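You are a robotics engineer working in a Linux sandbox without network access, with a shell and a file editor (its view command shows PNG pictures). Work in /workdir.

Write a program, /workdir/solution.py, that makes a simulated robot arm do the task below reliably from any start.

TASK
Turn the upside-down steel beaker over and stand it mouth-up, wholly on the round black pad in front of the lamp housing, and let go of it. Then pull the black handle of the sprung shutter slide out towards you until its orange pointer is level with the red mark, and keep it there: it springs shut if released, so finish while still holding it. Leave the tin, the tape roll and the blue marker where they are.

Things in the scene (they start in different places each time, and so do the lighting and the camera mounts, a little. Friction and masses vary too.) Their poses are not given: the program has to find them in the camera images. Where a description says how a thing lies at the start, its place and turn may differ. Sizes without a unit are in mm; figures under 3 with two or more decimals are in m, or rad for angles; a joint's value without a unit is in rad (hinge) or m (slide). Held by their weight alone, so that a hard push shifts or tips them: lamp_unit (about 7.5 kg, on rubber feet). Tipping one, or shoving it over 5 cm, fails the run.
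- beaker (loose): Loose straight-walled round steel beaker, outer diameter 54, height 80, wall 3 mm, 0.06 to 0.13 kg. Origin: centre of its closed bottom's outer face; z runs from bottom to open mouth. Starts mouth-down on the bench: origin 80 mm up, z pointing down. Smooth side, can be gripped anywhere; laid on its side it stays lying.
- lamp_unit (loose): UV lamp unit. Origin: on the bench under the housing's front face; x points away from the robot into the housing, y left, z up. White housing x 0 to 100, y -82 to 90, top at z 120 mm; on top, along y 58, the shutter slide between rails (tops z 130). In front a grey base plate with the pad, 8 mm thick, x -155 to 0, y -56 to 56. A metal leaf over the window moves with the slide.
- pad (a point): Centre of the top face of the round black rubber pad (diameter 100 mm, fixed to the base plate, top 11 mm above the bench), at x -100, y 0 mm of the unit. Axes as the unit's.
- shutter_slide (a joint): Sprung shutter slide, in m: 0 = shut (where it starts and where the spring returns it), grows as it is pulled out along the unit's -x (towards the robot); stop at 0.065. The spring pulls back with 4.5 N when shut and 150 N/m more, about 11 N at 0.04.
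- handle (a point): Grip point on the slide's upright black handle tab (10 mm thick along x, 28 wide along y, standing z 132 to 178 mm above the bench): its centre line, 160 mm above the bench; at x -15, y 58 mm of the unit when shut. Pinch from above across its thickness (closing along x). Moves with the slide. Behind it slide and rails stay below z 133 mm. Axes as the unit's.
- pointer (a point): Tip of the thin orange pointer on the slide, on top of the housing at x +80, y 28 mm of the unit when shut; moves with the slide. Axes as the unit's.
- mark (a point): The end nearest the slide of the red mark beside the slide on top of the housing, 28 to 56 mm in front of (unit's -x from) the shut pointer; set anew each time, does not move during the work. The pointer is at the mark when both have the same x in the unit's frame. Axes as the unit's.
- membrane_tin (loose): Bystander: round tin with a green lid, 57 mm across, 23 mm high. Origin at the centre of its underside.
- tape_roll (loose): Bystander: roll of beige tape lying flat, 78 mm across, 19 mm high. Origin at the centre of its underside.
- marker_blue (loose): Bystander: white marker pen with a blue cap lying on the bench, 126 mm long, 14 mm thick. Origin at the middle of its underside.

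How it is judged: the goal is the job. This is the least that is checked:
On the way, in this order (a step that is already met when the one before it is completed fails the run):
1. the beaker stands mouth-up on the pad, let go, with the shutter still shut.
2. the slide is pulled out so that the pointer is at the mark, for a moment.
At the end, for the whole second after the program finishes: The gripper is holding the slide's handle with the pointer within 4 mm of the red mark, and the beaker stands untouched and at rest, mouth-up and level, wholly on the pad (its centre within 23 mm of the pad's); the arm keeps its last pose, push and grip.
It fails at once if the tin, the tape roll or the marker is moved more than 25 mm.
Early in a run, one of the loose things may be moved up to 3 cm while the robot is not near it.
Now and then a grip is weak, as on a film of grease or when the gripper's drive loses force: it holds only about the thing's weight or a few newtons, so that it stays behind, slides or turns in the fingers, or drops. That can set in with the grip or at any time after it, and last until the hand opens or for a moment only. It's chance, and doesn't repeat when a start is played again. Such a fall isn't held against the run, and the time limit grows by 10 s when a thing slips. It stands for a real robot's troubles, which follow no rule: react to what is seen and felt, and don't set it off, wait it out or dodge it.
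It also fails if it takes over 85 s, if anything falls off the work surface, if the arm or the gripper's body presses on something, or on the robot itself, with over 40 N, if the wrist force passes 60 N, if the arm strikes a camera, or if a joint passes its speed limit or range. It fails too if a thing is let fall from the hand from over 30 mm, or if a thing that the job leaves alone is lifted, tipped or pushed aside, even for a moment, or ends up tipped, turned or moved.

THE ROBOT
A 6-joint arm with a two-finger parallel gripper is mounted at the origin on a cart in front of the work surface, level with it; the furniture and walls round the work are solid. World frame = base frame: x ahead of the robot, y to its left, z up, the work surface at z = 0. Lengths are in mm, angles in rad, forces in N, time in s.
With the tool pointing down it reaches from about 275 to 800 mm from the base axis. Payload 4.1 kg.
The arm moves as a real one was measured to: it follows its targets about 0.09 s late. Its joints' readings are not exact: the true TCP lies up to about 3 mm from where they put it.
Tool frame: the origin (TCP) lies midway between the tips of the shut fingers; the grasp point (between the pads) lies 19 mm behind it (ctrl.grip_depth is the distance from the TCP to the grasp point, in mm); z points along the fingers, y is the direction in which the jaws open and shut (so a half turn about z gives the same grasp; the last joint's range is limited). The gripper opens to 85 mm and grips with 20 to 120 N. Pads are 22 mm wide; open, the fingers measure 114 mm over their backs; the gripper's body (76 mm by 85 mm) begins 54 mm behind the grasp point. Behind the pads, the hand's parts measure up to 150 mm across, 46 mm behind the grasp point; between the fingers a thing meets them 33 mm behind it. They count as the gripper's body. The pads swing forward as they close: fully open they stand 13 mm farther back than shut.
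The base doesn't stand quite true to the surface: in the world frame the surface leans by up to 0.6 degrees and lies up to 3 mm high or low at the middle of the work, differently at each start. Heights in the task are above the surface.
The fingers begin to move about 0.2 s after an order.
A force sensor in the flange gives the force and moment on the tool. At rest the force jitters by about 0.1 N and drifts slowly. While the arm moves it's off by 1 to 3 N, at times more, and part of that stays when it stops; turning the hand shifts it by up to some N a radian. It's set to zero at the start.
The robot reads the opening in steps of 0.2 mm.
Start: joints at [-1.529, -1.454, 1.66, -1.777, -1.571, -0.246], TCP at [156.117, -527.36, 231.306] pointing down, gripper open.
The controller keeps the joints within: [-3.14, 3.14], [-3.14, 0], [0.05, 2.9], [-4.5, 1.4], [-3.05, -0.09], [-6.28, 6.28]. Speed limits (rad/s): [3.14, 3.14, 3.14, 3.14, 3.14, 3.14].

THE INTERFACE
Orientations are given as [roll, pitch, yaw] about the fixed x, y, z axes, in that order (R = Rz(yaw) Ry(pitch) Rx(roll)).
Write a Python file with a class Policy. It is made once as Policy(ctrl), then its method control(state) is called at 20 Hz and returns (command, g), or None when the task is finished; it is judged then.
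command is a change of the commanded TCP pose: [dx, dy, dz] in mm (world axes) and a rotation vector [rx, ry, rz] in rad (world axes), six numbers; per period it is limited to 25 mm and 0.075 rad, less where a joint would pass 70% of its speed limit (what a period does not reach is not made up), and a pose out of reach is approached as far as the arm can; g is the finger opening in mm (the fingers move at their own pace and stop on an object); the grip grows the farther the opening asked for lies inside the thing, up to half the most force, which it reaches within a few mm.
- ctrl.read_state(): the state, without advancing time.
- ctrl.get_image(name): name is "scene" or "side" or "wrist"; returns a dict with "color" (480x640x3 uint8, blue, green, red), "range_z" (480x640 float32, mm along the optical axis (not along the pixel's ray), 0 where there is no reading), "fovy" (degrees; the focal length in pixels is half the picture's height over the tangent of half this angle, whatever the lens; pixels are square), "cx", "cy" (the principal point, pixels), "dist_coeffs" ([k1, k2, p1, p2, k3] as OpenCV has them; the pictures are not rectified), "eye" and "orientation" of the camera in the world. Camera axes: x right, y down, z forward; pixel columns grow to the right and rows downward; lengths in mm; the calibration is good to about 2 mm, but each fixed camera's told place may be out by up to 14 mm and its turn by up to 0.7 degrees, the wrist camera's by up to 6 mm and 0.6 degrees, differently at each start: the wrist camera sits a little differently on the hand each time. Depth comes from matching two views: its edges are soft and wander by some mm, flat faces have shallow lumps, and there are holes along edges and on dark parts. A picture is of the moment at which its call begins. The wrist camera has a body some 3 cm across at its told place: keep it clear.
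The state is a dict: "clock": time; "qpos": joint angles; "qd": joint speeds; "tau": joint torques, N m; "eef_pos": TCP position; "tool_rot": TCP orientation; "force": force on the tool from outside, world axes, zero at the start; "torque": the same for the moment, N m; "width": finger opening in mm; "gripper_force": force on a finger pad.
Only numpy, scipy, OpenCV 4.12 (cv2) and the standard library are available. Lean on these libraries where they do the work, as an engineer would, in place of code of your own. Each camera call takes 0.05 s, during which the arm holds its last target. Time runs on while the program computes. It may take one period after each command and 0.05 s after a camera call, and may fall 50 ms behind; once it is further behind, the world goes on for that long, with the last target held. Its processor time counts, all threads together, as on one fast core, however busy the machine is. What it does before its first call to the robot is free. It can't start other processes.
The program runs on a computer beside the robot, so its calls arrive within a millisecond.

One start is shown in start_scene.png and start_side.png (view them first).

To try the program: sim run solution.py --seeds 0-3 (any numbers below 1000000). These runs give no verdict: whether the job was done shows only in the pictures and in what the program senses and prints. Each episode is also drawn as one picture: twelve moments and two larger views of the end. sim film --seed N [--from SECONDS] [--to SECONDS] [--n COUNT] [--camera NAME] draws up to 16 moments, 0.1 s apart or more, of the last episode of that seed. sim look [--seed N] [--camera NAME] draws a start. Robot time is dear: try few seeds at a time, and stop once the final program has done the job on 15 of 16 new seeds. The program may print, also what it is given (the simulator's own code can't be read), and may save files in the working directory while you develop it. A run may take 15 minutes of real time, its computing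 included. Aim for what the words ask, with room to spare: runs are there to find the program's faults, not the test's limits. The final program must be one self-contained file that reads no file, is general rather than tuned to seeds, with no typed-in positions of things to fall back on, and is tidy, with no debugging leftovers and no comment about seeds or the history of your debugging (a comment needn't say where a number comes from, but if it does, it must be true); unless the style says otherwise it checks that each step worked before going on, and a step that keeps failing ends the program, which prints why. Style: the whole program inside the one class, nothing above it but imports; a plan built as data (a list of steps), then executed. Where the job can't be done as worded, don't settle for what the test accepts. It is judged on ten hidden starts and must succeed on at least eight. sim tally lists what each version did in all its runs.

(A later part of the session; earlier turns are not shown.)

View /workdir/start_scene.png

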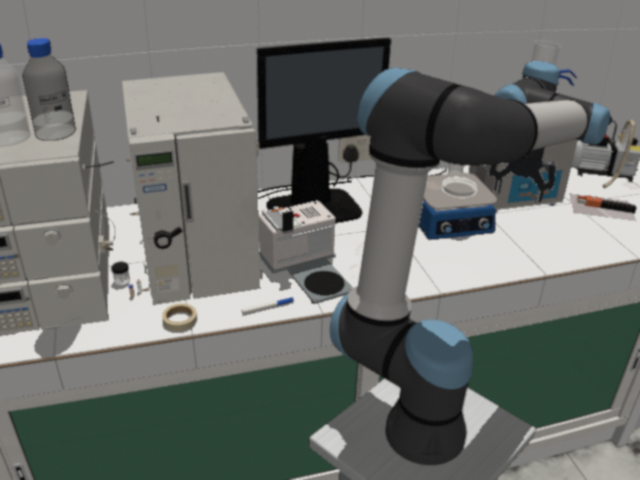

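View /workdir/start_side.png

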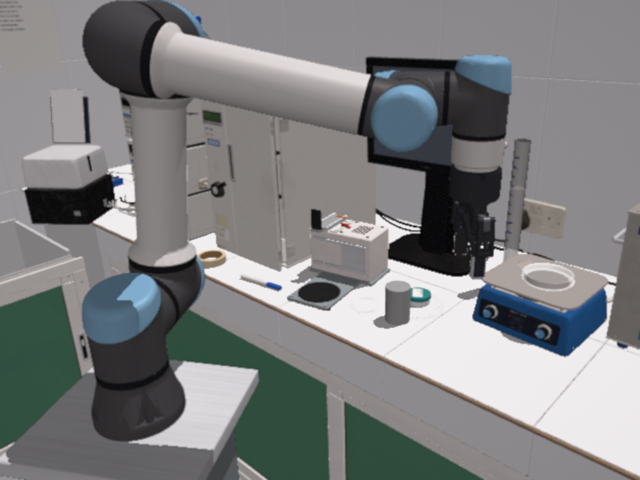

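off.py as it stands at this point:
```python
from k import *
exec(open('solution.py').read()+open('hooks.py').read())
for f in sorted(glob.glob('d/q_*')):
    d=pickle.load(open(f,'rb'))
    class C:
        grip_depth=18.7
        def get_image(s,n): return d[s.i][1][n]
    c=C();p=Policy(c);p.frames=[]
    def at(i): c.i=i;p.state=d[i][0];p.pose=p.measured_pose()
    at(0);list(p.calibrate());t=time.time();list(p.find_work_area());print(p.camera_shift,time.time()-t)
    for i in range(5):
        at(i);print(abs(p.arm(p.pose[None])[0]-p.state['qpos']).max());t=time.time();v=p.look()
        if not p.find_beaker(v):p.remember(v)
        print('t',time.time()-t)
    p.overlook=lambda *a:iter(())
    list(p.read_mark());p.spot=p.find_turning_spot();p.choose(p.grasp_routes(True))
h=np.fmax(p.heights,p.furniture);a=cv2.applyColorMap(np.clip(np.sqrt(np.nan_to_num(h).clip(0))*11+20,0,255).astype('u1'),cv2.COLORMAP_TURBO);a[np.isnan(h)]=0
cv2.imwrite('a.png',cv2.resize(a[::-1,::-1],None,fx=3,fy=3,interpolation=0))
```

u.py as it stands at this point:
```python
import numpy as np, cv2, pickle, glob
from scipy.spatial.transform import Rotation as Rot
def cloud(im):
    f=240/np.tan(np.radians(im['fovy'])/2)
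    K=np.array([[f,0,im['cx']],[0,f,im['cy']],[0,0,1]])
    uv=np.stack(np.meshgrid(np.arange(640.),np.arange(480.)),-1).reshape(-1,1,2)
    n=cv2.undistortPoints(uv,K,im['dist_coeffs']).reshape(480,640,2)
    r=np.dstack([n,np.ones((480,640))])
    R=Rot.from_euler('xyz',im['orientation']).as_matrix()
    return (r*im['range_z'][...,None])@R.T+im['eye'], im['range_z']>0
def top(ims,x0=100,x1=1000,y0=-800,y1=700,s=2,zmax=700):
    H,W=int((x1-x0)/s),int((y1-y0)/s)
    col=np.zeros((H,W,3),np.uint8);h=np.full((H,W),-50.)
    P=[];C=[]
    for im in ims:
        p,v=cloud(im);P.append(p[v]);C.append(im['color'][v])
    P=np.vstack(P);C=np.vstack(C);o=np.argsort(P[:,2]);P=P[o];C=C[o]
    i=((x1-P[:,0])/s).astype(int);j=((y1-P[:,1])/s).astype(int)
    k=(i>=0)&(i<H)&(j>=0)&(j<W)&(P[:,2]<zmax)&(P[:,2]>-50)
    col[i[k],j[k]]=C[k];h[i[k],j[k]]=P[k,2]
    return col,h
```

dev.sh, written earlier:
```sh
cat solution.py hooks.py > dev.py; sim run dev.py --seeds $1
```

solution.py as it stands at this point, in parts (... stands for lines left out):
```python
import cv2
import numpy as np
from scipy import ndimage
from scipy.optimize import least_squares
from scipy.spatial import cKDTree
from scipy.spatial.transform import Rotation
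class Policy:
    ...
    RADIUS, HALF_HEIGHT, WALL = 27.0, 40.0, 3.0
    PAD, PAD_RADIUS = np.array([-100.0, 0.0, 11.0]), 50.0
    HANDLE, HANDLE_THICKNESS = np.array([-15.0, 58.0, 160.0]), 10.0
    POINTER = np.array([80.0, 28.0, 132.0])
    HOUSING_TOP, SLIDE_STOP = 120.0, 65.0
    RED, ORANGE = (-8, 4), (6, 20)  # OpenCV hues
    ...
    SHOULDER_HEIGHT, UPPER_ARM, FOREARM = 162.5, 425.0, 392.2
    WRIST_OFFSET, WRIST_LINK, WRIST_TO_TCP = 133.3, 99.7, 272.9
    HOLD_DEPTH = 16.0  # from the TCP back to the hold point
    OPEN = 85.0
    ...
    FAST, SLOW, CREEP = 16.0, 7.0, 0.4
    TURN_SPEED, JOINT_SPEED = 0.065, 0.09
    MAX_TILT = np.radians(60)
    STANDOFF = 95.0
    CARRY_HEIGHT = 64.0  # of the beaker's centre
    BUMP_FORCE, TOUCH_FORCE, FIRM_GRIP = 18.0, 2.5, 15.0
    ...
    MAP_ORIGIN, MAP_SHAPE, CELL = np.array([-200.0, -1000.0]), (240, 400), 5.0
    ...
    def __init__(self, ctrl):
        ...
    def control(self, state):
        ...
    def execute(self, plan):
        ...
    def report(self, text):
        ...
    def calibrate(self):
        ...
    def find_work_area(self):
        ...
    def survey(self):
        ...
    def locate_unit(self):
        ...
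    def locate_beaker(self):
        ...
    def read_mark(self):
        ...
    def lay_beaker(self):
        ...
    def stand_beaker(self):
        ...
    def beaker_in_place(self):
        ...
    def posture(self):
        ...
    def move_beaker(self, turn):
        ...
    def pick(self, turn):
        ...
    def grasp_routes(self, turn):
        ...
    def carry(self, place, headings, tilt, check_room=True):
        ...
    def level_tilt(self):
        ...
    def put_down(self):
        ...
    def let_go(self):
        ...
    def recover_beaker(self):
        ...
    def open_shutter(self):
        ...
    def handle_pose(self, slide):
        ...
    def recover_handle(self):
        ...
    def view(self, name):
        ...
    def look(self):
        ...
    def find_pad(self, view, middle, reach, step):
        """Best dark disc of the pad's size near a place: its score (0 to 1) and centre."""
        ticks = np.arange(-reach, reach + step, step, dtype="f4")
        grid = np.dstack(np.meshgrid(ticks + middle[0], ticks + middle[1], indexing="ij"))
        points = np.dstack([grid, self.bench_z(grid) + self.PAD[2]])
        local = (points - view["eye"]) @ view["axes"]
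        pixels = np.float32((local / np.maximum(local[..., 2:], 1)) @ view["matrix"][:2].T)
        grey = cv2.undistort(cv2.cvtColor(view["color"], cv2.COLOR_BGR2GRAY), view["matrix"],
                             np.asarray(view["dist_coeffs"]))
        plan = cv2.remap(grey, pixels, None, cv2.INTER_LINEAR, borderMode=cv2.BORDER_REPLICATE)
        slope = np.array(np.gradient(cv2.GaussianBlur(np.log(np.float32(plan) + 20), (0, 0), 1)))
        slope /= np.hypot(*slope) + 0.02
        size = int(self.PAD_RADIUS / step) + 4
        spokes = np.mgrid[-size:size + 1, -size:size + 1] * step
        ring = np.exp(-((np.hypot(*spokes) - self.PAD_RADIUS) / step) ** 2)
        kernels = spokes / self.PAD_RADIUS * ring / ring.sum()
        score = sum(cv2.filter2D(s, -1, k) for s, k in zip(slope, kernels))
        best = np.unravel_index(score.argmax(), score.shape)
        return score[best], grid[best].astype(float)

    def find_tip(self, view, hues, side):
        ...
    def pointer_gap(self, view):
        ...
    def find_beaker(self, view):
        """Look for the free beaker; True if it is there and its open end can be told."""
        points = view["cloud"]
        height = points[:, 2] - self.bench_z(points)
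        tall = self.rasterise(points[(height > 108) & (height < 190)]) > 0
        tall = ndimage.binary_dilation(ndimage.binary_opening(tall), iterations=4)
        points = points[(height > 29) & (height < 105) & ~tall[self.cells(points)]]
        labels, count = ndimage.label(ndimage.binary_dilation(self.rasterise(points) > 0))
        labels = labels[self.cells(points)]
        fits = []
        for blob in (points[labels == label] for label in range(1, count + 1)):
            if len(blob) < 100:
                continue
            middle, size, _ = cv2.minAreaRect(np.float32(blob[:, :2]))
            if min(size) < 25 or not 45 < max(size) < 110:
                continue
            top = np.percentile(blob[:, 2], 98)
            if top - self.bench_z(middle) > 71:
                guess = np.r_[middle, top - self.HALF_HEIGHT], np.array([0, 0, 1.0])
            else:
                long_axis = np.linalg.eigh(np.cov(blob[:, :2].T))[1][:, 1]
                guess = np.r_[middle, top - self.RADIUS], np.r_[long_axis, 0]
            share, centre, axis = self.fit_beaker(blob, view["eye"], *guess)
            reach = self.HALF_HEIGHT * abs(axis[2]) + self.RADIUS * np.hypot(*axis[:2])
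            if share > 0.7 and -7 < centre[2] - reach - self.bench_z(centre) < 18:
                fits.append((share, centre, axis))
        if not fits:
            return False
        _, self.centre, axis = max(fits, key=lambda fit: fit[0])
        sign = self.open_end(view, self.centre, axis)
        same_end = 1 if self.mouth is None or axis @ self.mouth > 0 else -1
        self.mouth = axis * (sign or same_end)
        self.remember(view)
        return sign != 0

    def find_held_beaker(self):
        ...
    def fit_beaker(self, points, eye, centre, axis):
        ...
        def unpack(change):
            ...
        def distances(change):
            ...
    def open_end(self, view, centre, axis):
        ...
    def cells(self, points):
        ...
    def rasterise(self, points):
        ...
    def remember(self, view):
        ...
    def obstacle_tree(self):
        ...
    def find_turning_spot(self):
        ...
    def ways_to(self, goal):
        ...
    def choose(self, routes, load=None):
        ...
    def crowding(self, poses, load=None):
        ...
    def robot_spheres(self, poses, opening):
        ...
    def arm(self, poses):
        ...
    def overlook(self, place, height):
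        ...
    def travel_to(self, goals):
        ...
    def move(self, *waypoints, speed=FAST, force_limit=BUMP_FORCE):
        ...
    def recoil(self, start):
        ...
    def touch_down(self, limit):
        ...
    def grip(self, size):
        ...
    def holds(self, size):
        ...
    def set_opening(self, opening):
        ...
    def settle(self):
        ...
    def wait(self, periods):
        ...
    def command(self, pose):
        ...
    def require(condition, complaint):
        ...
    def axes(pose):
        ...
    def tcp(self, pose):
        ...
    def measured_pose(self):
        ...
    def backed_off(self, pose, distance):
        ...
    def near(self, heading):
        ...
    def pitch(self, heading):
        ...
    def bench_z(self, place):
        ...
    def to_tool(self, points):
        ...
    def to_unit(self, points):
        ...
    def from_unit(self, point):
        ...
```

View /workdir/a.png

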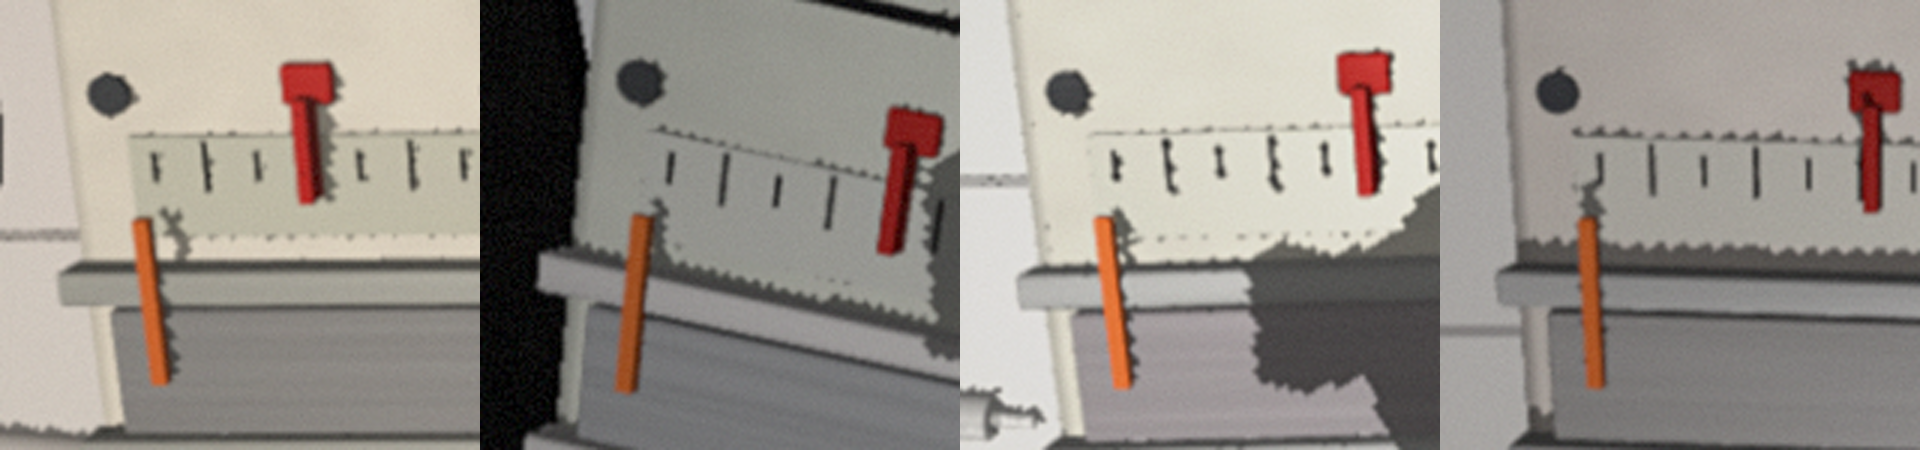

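```bash
cd /workdir; sed -i 's/np.float32(blob\[:, :2\])/blob[:, :2].astype("f4")/' solution.py; python3 off.py
```

View /workdir/a.png

```text
  0.0 s      pad 0.90 [ 435.  -212.5]
  0.0 s      pad 0.90 [ 420.  -242.5]
[1.   5.71 1.09] 0.30240774154663086
0.0013113261366485551
  0.0 s      beaker True [(943, 1.0), (561, 0.57)] [ 343.08 -359.44   42.51] [-0.02  0.01 -1.  ] bz 2.5
t 0.046698570251464844
0.0014119663414237649
  1.9 s      beaker True [(695, 1.0), (1315, 0.57)] [ 343.59 -361.1    41.1 ] [ 0.    0.01 -1.  ] bz 1.0
t 0.03460574150085449
0.001506492154739747
  3.2 s      beaker True [(2081, 1.0)] [ 343.64 -363.33   41.94] [-0.   -0.01 -1.  ] bz 1.7
t 0.033560752868652344
0.0015043335036644123
  4.2 s      beaker True [(1201, 1.0)] [ 335.51 -380.42   41.44] [-0.01  0.01 -1.  ] bz 1.1
t 0.02989363670349121
0.0012942937434339274
  6.5 s      beaker False [] [ 335.51 -380.42   41.44] [-0.01  0.01 -1.  ] bz 0.4
t 0.024462223052978516
  6.5 s      pad 0.87 [ 439.  -228.5]
  6.5 s      gap 32.27 yaw -0.523 F [-3.57 -0.26 -0.16] w 85.0 0
  6.5 s      spot [ 340.   -400.      1.05] cpu 0.13
  6.5 s      choose (2, array([ 335.61, -380.58,   60.38,   -2.09,    0.79])) cpu 0.02
  0.0 s      pad 0.67 [ 422.5 -267.5]
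  0.0 s      pad 0.65 [ 397.5 -260. ]
[ 1.8  -0.33  2.09] 0.27523303031921387
0.001312802036113947
  0.0 s      beaker False [(651, 0.59)] None None bz 0.0
t 0.024565458297729492
0.0013668724634379181
  1.8 s      beaker True [(714, 1.0)] [ 387.65 -336.67   43.14] [ 0.01  0.01 -1.  ] bz 3.2
t 0.031285762786865234
0.0014807761811945763
  3.0 s      beaker True [(2297, 1.0)] [ 387.01 -336.99   43.71] [ 0.01  0.01 -1.  ] bz 3.7
t 0.03256535530090332
0.0014515115190859573
  4.1 s      beaker True [(1076, 1.0)] [ 374.56 -329.31   42.92] [-0.  0. -1.] bz 2.8
t 0.03194141387939453
0.0012944165186372647
  6.3 s      beaker True [(1340, 1.0)] [ 376.67 -331.03   41.87] [ 0.01 -0.   -1.  ] bz 1.9
t 0.03322792053222656
  6.3 s      pad 0.91 [ 442.5 -276.5]
  6.3 s      gap 44.41 yaw -0.755 F [ 3.28 -1.84 -0.43] w 85.0 0
  6.3 s      spot [ 340.   -400.      1.08] cpu 0.16
  6.3 s      choose (2, array([ 376.54, -330.99,   60.78,   -2.09,   -0.79])) cpu 0.03
  0.0 s      pad 0.89 [ 445. -200.]
  0.0 s      pad 0.85 [ 435. -205.]
[-1.92  1.47  2.96] 0.2816286087036133
0.0013228962441441117
  0.0 s      beaker False [(628, 0.61)] None None bz 0.0
t 0.024994850158691406
0.0014215097292221146
  2.0 s      beaker True [(657, 1.0), (879, 0.65)] [ 360.98 -288.76   37.74] [ 0.02  0.02 -1.  ] bz -2.0
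t 0.03731250762939453
0.001560087605050553
  3.4 s      beaker True [(1982, 1.0)] [ 361.15 -289.63   37.73] [ 0.01  0.   -1.  ] bz -2.1
t 0.030447006225585938
0.0015146009226914559
  4.4 s      beaker True [(1039, 1.0)] [ 341.99 -289.64   37.35] [ 0.02  0.01 -1.  ] bz -2.7
t 0.02715468406677246
0.001295342407722444
  6.7 s      beaker False [] [ 341.99 -289.64   37.35] [ 0.02  0.01 -1.  ] bz -3.8
t 0.01866626739501953
  6.7 s      pad 0.89 [ 442. -206.]
  6.7 s      gap 49.46 yaw -0.508 F [ 0.28 -1.19 -0.28] w 85.0 0
  6.7 s      spot [ 360.   -360.      1.32] cpu 0.12
  6.7 s      choose (2, array([ 341.61, -289.85,   56.35,   -1.83,    0.79])) cpu 0.02
  0.0 s      pad 0.61 [567.5 140. ]
  0.0 s      pad 0.93 [ 430.  -247.5]
[ 2.98  1.11 -0.15] 0.27831006050109863
0.0013084430972423455
  0.0 s      beaker False [(739, 0.51)] None None bz 0.0
t 0.0301668643951416
0.001363810964864931
  1.9 s      beaker True [(1906, 0.69), (733, 0.99)] [ 395.59 -399.1    39.57] [ 0. -0. -1.] bz -0.4
t 0.03842639923095703
0.0014701067756400787
  3.2 s      beaker True [(2221, 1.0)] [ 397.37 -397.65   39.42] [-0.  0. -1.] bz -0.4
t 0.031403303146362305
0.0014390230410378235
  4.3 s      beaker True [(1183, 1.0)] [ 396.11 -398.31   39.84] [ 0.01  0.01 -1.  ] bz -0.1
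t 0.03090071678161621
0.0012638410269590894
  6.5 s      beaker False [] [ 396.11 -398.31   39.84] [ 0.01  0.01 -1.  ] bz -0.8
t 0.021417617797851562
  6.5 s      pad 0.92 [ 425.  -235.5]
  6.5 s      gap 53.23 yaw -0.565 F [-0.23 -1.49 -0.22] w 85.0 0
  6.5 s      spot [ 360.   -400.      1.27] cpu 0.14
  6.5 s      choose (2, array([ 396.  , -398.44,   58.7 ,   -2.09,   -0.79])) cpu 0.03
```

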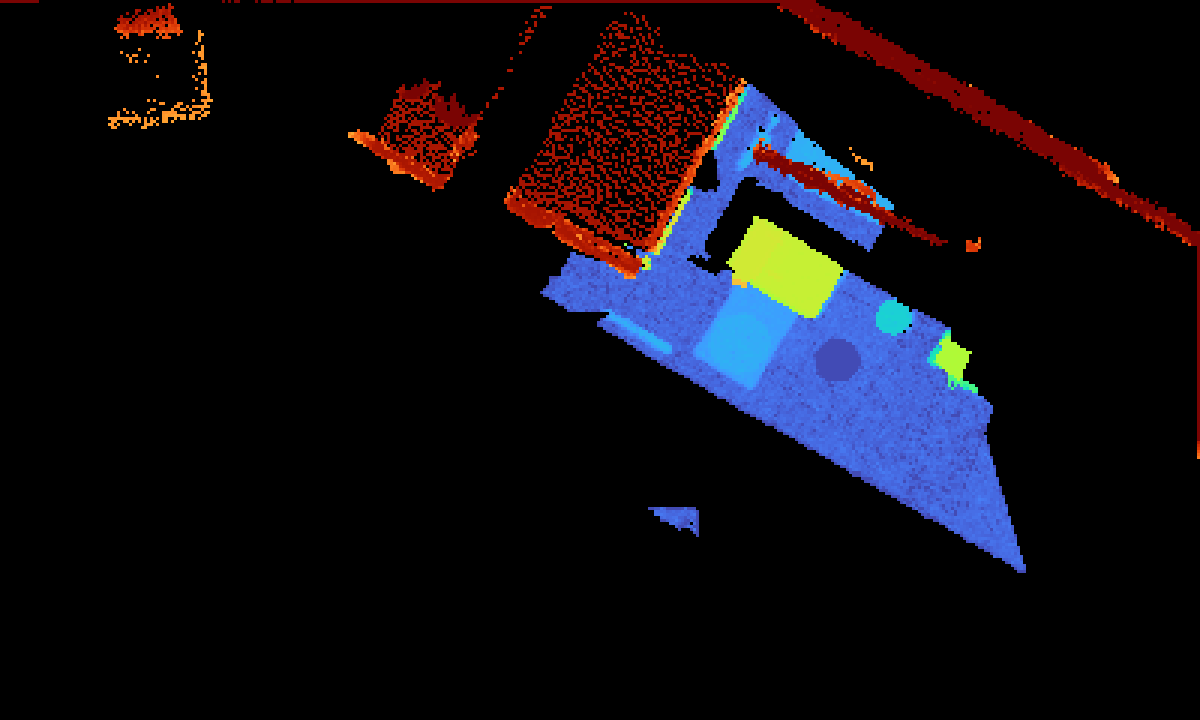

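```bash
cd /workdir; python3 - <<'E'
s=open('solution.py').read()
s=s.replace("if share > 0.7 and","if share > 0.8 and")
s=s.replace('''        grey = cv2.undistort(cv2.cvtColor(view["color"], cv2.COLOR_BGR2GRAY), view["matrix"],
                             np.asarray(view["dist_coeffs"]))
        plan = cv2.remap(grey, pixels, None, cv2.INTER_LINEAR, borderMode=cv2.BORDER_REPLICATE)
        slope = np.array(np.gradient(cv2.GaussianBlur(np.log(np.float32(plan) + 20), (0, 0), 1)))
        slope /= np.hypot(*slope) + 0.02
''','''        layers = np.dstack([cv2.cvtColor(view["color"], cv2.COLOR_BGR2GRAY),
                            view["points"][..., 2] * view["valid"]])
        layers = cv2.undistort(layers, view["matrix"], np.asarray(view["dist_coeffs"]))
        grey, height = cv2.split(cv2.remap(layers, pixels, None, cv2.INTER_LINEAR,
                                           borderMode=cv2.BORDER_REPLICATE))
        slope = np.array(np.gradient(cv2.GaussianBlur(np.log(grey + 20), (0, 0), 1)))
        slope *= (abs(height) < 55) / (np.hypot(*slope) + 0.02)
''')
open('solution.py','w').write(s)
E
python3 off.py | grep pad; sh dev.sh 0
```

```text
  0.0 s      pad 0.88 [ 435.  -212.5]
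  0.0 s      pad 0.90 [ 420.  -242.5]
  6.5 s      pad 0.87 [ 439.  -228.5]
  0.0 s      pad 0.61 [ 422.5 -267.5]
  0.0 s      pad 0.65 [ 397.5 -260. ]
  6.3 s      pad 0.91 [ 442.5 -276. ]
  0.0 s      pad 0.89 [ 445. -200.]
  0.0 s      pad 0.76 [ 435. -205.]
  6.7 s      pad 0.89 [ 442. -206.]
  0.0 s      pad 0.61 [567.5 140. ]
  0.0 s      pad 0.93 [ 430.  -247.5]
  6.5 s      pad 0.92 [ 425.  -235.5]
seed 0: ran (40.63 s, 0.47 s of it while the program computed)
  peaks (forces smoothed over 0.04 s; joint_speed as a share of its limit): {'wrist_N': 11.8, 'joint_speed': 0.51}
  printed:
      0.1 s  done: calibrate the wrist camera
      0.1 s      pad 0.61 [ 422.5 -267.5]
      0.1 s      pad 0.65 [ 397.5 -260. ]
      0.1 s  done: find the work area
      1.9 s      beaker True [(973, 1.0)] [ 388.94 -339.34   43.09] [ 0.01 -0.   -1.  ] bz 3.0
      3.2 s      beaker True [(890, 1.0)] [ 391.28 -340.37   42.66] [ 0.01  0.01 -1.  ] bz 2.6
      4.4 s      pad 0.91 [ 442.5 -276. ]
      5.6 s      beaker True [(1857, 1.0)] [ 376.68 -331.21   42.67] [ 0.01 -0.   -1.  ] bz 2.6
      5.6 s  done: survey the bench
      5.6 s      spot [ 340.   -400.      0.81] cpu 0.12
      5.6 s      choose (2, array([ 376.43, -331.14,   61.55,   -2.33,   -0.79])) cpu 0.01
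      7.1 s      beaker True [(3393, 1.0)] [ 375.08 -331.36   43.01] [ 0. -0. -1.] bz 3.0
      7.1 s      choose (2, array([ 375.  , -331.33,   61.92,   -2.33,   -0.79])) cpu 0.03
     10.4 s      held True [(2187, 1.0)] d [ 0.31 -0.3   0.93] ang 0.6 pose [ 375.   -331.33   79.94   -2.33   -0.79] w 53.2 F 63
     11.8 s      held True [(2219, 1.0)] d [-0.01  0.01  0.07] ang 0.2 pose [ 339.46 -400.02   86.75   -2.33   -0.78] w 53.2 F 63
     13.8 s      held True [(2212, 1.0)] d [-0.16  0.04  0.09] ang 0.1 pose [ 353.33 -385.32   61.35   -2.33    0.79] w 53.2 F 63
     15.9 s      touch after 7.2
     17.3 s      beaker True [(3944, 1.0)] [ 341.98 -400.12   28.33] [-0.68 -0.74 -0.01] bz 1.9
     17.3 s  done: lay the beaker on its side
     18.7 s      pad 0.91 [ 442.5 -277. ]
     18.7 s  done: locate the pad
     18.7 s      choose (2, array([ 329.11, -414.08,   28.12,   -2.32,   -0.79])) cpu 0.02
     18.7 s      spot [ 340.   -400.      1.07] cpu 0.10
     18.7 s      choose (2, array([ 329.11, -414.08,   28.12,   -2.32,   -0.79])) cpu 0.00
     20.7 s      beaker True [(904, 1.0)] [ 337.04 -404.27   28.87] [-0.68 -0.73 -0.02] bz 2.6
     20.7 s      choose (2, array([ 324.14, -418.24,   28.49,   -2.32,   -0.79])) cpu 0.02
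     24.2 s      held True [(1110, 1.0)] d [-3.78 -0.42  3.7 ] ang 0.7 pose [ 324.14 -418.24   60.21   -2.32   -0.79] w 53.2 F 63
     25.0 s      held True [(1103, 1.0)] d [0.02 0.1  0.  ] ang 0.6 pose [ 328.06 -421.19   66.47   -2.07   -0.77] w 53.2 F 63
     27.0 s      held True [(1123, 1.0)] d [-0.14 -0.13 -0.07] ang 0.7 pose [ 339.68 -399.9    90.92   -2.07    0.8 ] w 53.2 F 63
     28.9 s      held True [(1141, 1.0)] d [-0.08  0.19  0.06] ang 0.4 pose [ 442.13 -277.36   90.61   -1.28    0.8 ] w 53.2 F 63
     30.2 s      touch after 4.4
     31.5 s      beaker True [(2104, 1.0)] [ 442.95 -276.27   53.43] [ 0.01 -0.01  1.  ] bz 2.7
     31.5 s  done: stand the beaker on the pad
     31.5 s      choose (2, array([ 517.21, -292.61,  255.  ,   -2.33,    0.  ])) cpu 0.02
     34.1 s      pad 0.74 [ 441.5 -276. ]
     34.1 s      gap 44.07 yaw -0.760 F [ 3.64 -3.76  0.21] w 85.0 0
     34.1 s  done: read the mark
     38.4 s      gap 3.59 yaw -0.760 F [ 11.39 -12.48  -2.98] w 9.4 59
     38.9 s      gap 0.06 yaw -0.760 F [ 11.63 -12.23  -3.14] w 9.4 59
     39.3 s      gap 0.06 yaw -0.760 F [ 11.58 -12.21  -2.99] w 9.4 59
     39.3 s  the pointer is 0.1 mm from the mark
     39.3 s  done: hold the pointer at the mark
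    d/r_416020.pkl
seed 0 drawn, picture: /workdir/pics/film_11_0.png
1 run
```

View /workdir/pics/film_11_0.png

```bash
cd /workdir; cat > fr.py <<'E'
from u import *
import sys
np.set_printoptions(precision=1,suppress=True,linewidth=200)
log,F,h,fu=pickle.load(open('d/r_%s.pkl'%sys.argv[1],'rb'))
a,b=float(sys.argv[2]),float(sys.argv[3])
I=[cv2.putText(f['color'].copy(),'%.1f'%t,(10,30),0,1,(0,0,255),2) for t,p,f in F if a<=t<=b][:16]
while len(I)%4:I.append(I[0]*0)
if I:cv2.imwrite('a.png',cv2.resize(np.vstack([np.hstack(I[i:i+4]) for i in range(0,len(I),4)]),None,fx=.75,fy=.75))
for r in sys.argv[4:]:
  a,b=map(float,r.split('-'));print()
  for st,p,o in log:
    if a<=st['clock']<=b:print('%.2f'%st['clock'],st['eef_pos'],st['force'],'%.1f %.1f %.0f'%(o,st['width'],st['gripper_force']))
E
python3 fr.py 416020 7 40 15.5-16.6 29.9-30.8 36-38.4
```

View /workdir/a.png

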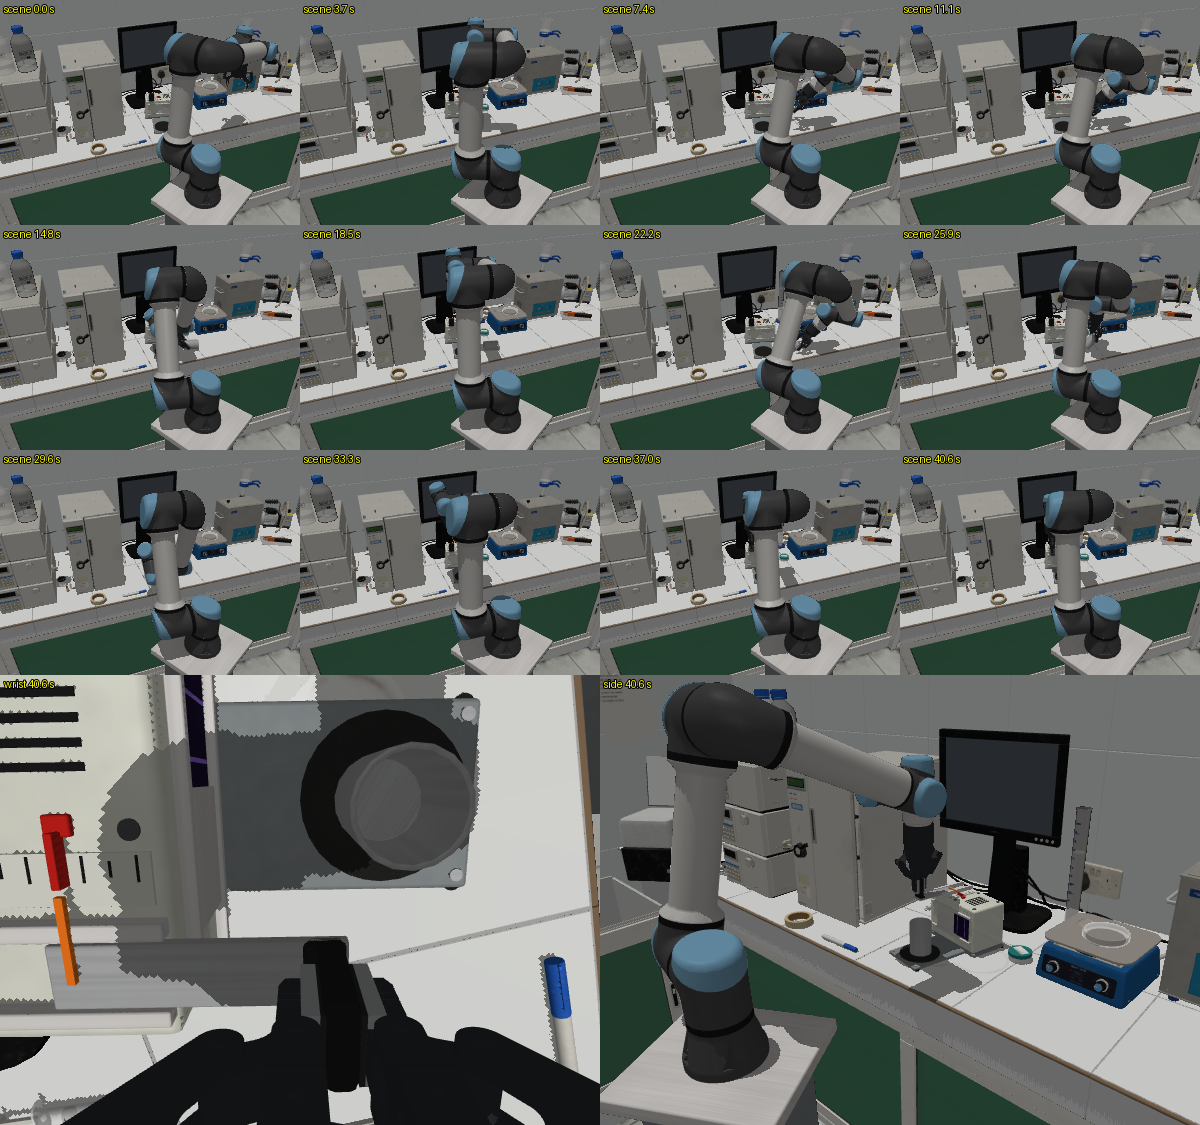

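```text

15.54 [ 345.5 -393.6   20.7] [ 2.2 -5.3 -4.2] 44.0 53.2 63
15.59 [ 345.5 -393.6   20.3] [ 2.4 -5.4 -4.1] 44.0 53.2 63
15.64 [ 345.5 -393.6   19.9] [ 3.2 -5.2 -4.4] 44.0 53.2 63
15.69 [ 345.5 -393.6   19.5] [ 3.  -5.  -4.4] 44.0 53.2 63
15.74 [ 345.5 -393.6   19.1] [ 3.4 -4.8 -4.1] 44.0 53.2 63
15.79 [ 345.5 -393.6   18.7] [ 3.3 -4.5 -4.5] 44.0 53.2 63
15.84 [ 345.5 -393.6   18.3] [ 2.5 -4.5 -3.2] 44.0 53.2 63
15.89 [ 345.5 -393.7   18.1] [ 1.9 -3.5  1.2] 44.0 53.2 63
15.94 [ 345.5 -393.8   18. ] [ 1.7 -2.4  2.8] 85.0 53.2 64
15.99 [ 345.6 -393.8   18.1] [ 2.3 -3.3 -0.3] 85.0 53.2 63
16.04 [ 345.6 -393.8   18.2] [ 2.7 -4.1 -1.8] 85.0 53.2 63
16.09 [ 345.6 -393.8   18.2] [ 2.9 -4.1 -1.9] 85.0 53.2 63
16.14 [ 345.6 -393.8   18.2] [ 3.2 -4.1 -2.1] 85.0 53.2 63
16.19 [ 345.5 -393.7   18.1] [ 3.1 -4.1 -3.7] 85.0 59.0 0
16.24 [ 345.5 -393.7   18.1] [ 2.6 -4.4 -3.5] 85.0 66.1 0
16.29 [ 345.5 -393.7   18.1] [ 2.6 -4.3 -3.6] 85.0 73.1 0
16.34 [ 345.5 -393.7   18.1] [ 2.8 -4.4 -3.7] 85.0 79.7 0
16.39 [ 345.5 -393.7   18.1] [ 2.7 -4.2 -3.4] 85.0 84.7 0
16.44 [ 345.5 -393.7   18.1] [ 2.5 -4.4 -3.6] 85.0 85.0 0
16.49 [ 345.5 -393.6   18.1] [ 2.7 -4.5 -3.7] 85.0 85.0 0
16.54 [ 345.7 -393.4   18.4] [ 2.3 -4.7 -4.1] 85.0 85.0 0
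16.59 [ 346.5 -392.4   19.6] [ 1.6 -5.3 -4.9] 85.0 85.0 0

29.93 [ 445.4 -288.3   69.5] [ 0.4 -1.1 -4.4] 44.0 53.2 63
29.98 [ 445.4 -288.3   69.1] [ 0.3 -0.8 -4. ] 44.0 53.2 63
30.02 [ 445.4 -288.3   68.7] [ 0.4 -1.  -3.9] 44.0 53.2 63
30.07 [ 445.4 -288.3   68.3] [ 0.6 -1.5 -3.8] 44.0 53.2 63
30.12 [ 445.4 -288.4   68.1] [-0.1 -1.6  0.3] 44.0 53.2 63
30.18 [ 445.5 -288.6   68.1] [ 0.  -1.1  2. ] 85.0 53.2 63
30.23 [ 445.5 -288.6   68.1] [ 0.1 -0.8 -0.9] 85.0 53.2 63
30.27 [ 445.5 -288.5   68.2] [ 0.4 -1.  -1.7] 85.0 53.2 63
30.32 [ 445.5 -288.5   68.2] [ 0.3 -1.1 -2.4] 85.0 53.2 63
30.38 [ 445.5 -288.5   68.2] [ 0.6 -1.  -2.1] 85.0 53.2 63
30.43 [ 445.4 -288.5   68.2] [ 0.6 -1.1 -3.2] 85.0 59.0 0
30.48 [ 445.4 -288.5   68.2] [ 0.5 -1.4 -3.3] 85.0 66.1 0
30.52 [ 445.4 -288.5   68.2] [ 0.6 -1.4 -3.1] 85.0 73.1 0
30.57 [ 445.4 -288.5   68.1] [ 0.5 -1.6 -3.2] 85.0 79.7 0
30.62 [ 445.4 -288.4   68.1] [ 0.5 -1.4 -3. ] 85.0 84.7 0
30.68 [ 445.4 -288.5   68.1] [ 0.7 -1.4 -3.2] 85.0 85.0 0
30.73 [ 445.4 -288.4   68.2] [ 0.7 -1.6 -3.3] 85.0 85.0 0
30.77 [ 445.3 -288.1   68.4] [ 0.8 -1.6 -3.7] 85.0 85.0 0

36.02 [ 541.3 -290.7  143.5] [ 3.7 -3.7  0.5] 18.0 45.1 0
36.08 [ 541.3 -290.8  143.5] [ 3.8 -3.6  0. ] 15.4 45.1 0
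36.12 [ 541.3 -290.8  143.5] [ 4.  -3.6  0.1] 12.9 39.1 0
36.17 [ 541.3 -290.8  143.5] [ 3.9 -3.4  0.2] 10.3 31.8 0
36.23 [ 541.3 -290.8  143.5] [ 4.  -3.4  0.2] 7.7 24.3 0
36.27 [ 541.3 -290.8  143.5] [ 4.  -3.3  0.4] 5.1 18.4 0
36.33 [ 541.3 -290.7  143.5] [ 3.8 -3.5  0.2] 2.6 15.5 0
36.38 [ 541.3 -290.7  143.5] [ 3.9 -3.5  0.5] 0.0 12.9 0
36.42 [ 541.4 -290.9  143.6] [ 7.2 -6.5 -2.2] 0.0 10.4 2
36.48 [ 541.5 -290.9  143.6] [ 7.5 -6.2 -0.2] 0.0 9.4 58
36.52 [ 541.5 -290.9  143.6] [ 7.  -6.2 -0.2] 0.0 9.4 58
36.58 [ 541.5 -290.9  143.6] [ 6.9 -6.1 -0.3] 0.0 9.4 58
36.62 [ 541.5 -291.   143.6] [ 6.9 -6.2 -0.4] 0.0 9.4 58
36.67 [ 541.5 -290.9  143.6] [ 7.2 -6.2 -0. ] 0.0 9.4 58
36.73 [ 541.5 -291.   143.7] [ 7.  -6.2 -0.3] 0.0 9.4 58
36.77 [ 541.5 -290.9  143.7] [ 7.  -6.1 -0.2] 0.0 9.4 58
36.83 [ 541.5 -291.   143.6] [ 7.2 -5.9 -0.1] 0.0 9.4 58
36.88 [ 541.5 -290.9  143.6] [ 6.7 -6.3 -0.2] 0.0 9.4 58
36.92 [ 541.5 -291.   143.6] [ 7.  -6.2 -0.2] 0.0 9.4 58
36.98 [ 541.4 -290.9  143.6] [ 7.2 -6.2 -0.1] 0.0 9.4 58
37.02 [ 541.3 -290.8  143.6] [ 7.5 -6.3 -0.4] 0.0 9.4 58
37.08 [ 541.1 -290.6  143.6] [ 7.6 -6.8 -0.1] 0.0 9.4 58
37.12 [ 540.5 -290.1  143.6] [ 7.9 -7.   0.4] 0.0 9.4 59
37.17 [ 539.6 -289.2  143.6] [ 8.1 -7.6 -0.5] 0.0 9.4 58
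37.23 [ 538.4 -288.1  143.6] [ 8.3 -8.2 -0.4] 0.0 9.4 58
37.27 [ 537.  -286.8  143.6] [ 8.4 -8.5 -0.8] 0.0 9.4 58
37.33 [ 535.4 -285.2  143.6] [ 8.8 -8.5 -1.3] 0.0 9.4 58
37.38 [ 533.6 -283.6  143.6] [ 9.5 -8.7 -1. ] 0.0 9.4 58
37.42 [ 531.9 -281.9  143.6] [ 9.6 -9.  -1.4] 0.0 9.4 58
37.48 [ 530.1 -280.3  143.6] [ 9.5 -9.2 -1.9] 0.0 9.4 58
37.52 [ 528.3 -278.6  143.6] [ 9.2 -9.7 -2.1] 0.0 9.4 58
37.58 [ 526.6 -277.   143.6] [  9.5 -10.   -2.3] 0.0 9.4 58
37.62 [ 524.8 -275.3  143.6] [  9.4 -10.7  -2.8] 0.0 9.4 58
37.67 [ 523.  -273.7  143.6] [  9.4 -10.8  -1.9] 0.0 9.4 58
37.73 [ 521.3 -272.   143.6] [ 10. -11.  -2.] 0.0 9.4 58
37.77 [ 519.5 -270.3  143.7] [ 10.  -11.2  -2.3] 0.0 9.4 58
37.83 [ 517.8 -268.7  143.7] [ 10.5 -10.6  -3. ] 0.0 9.4 58
37.88 [ 516.1 -267.2  143.7] [ 10.5 -11.3  -2.7] 0.0 9.4 58
37.92 [ 514.6 -265.8  143.7] [ 10.7 -11.6  -3.2] 0.0 9.4 58
37.98 [ 513.4 -264.6  143.7] [ 11.  -11.6  -3.7] 0.0 9.4 58
38.02 [ 512.5 -263.8  143.7] [ 10.2 -11.3  -3.1] 0.0 9.4 58
38.08 [ 512.  -263.2  143.7] [ 10.5 -11.3  -2.8] 0.0 9.4 58
38.12 [ 511.7 -262.9  143.7] [ 10.8 -12.5  -2.8] 0.0 9.4 58
38.17 [ 511.5 -262.8  143.8] [ 11.1 -12.5  -3. ] 0.0 9.4 59
38.23 [ 511.5 -262.8  143.7] [ 11.  -12.4  -2.7] 0.0 9.4 59
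38.27 [ 511.5 -262.8  143.7] [ 11.3 -12.4  -3. ] 0.0 9.4 59
38.33 [ 511.5 -262.8  143.7] [ 11.4 -12.2  -2.6] 0.0 9.4 59
38.38 [ 511.5 -262.8  143.7] [ 11.4 -12.5  -3. ] 0.0 9.4 59
```

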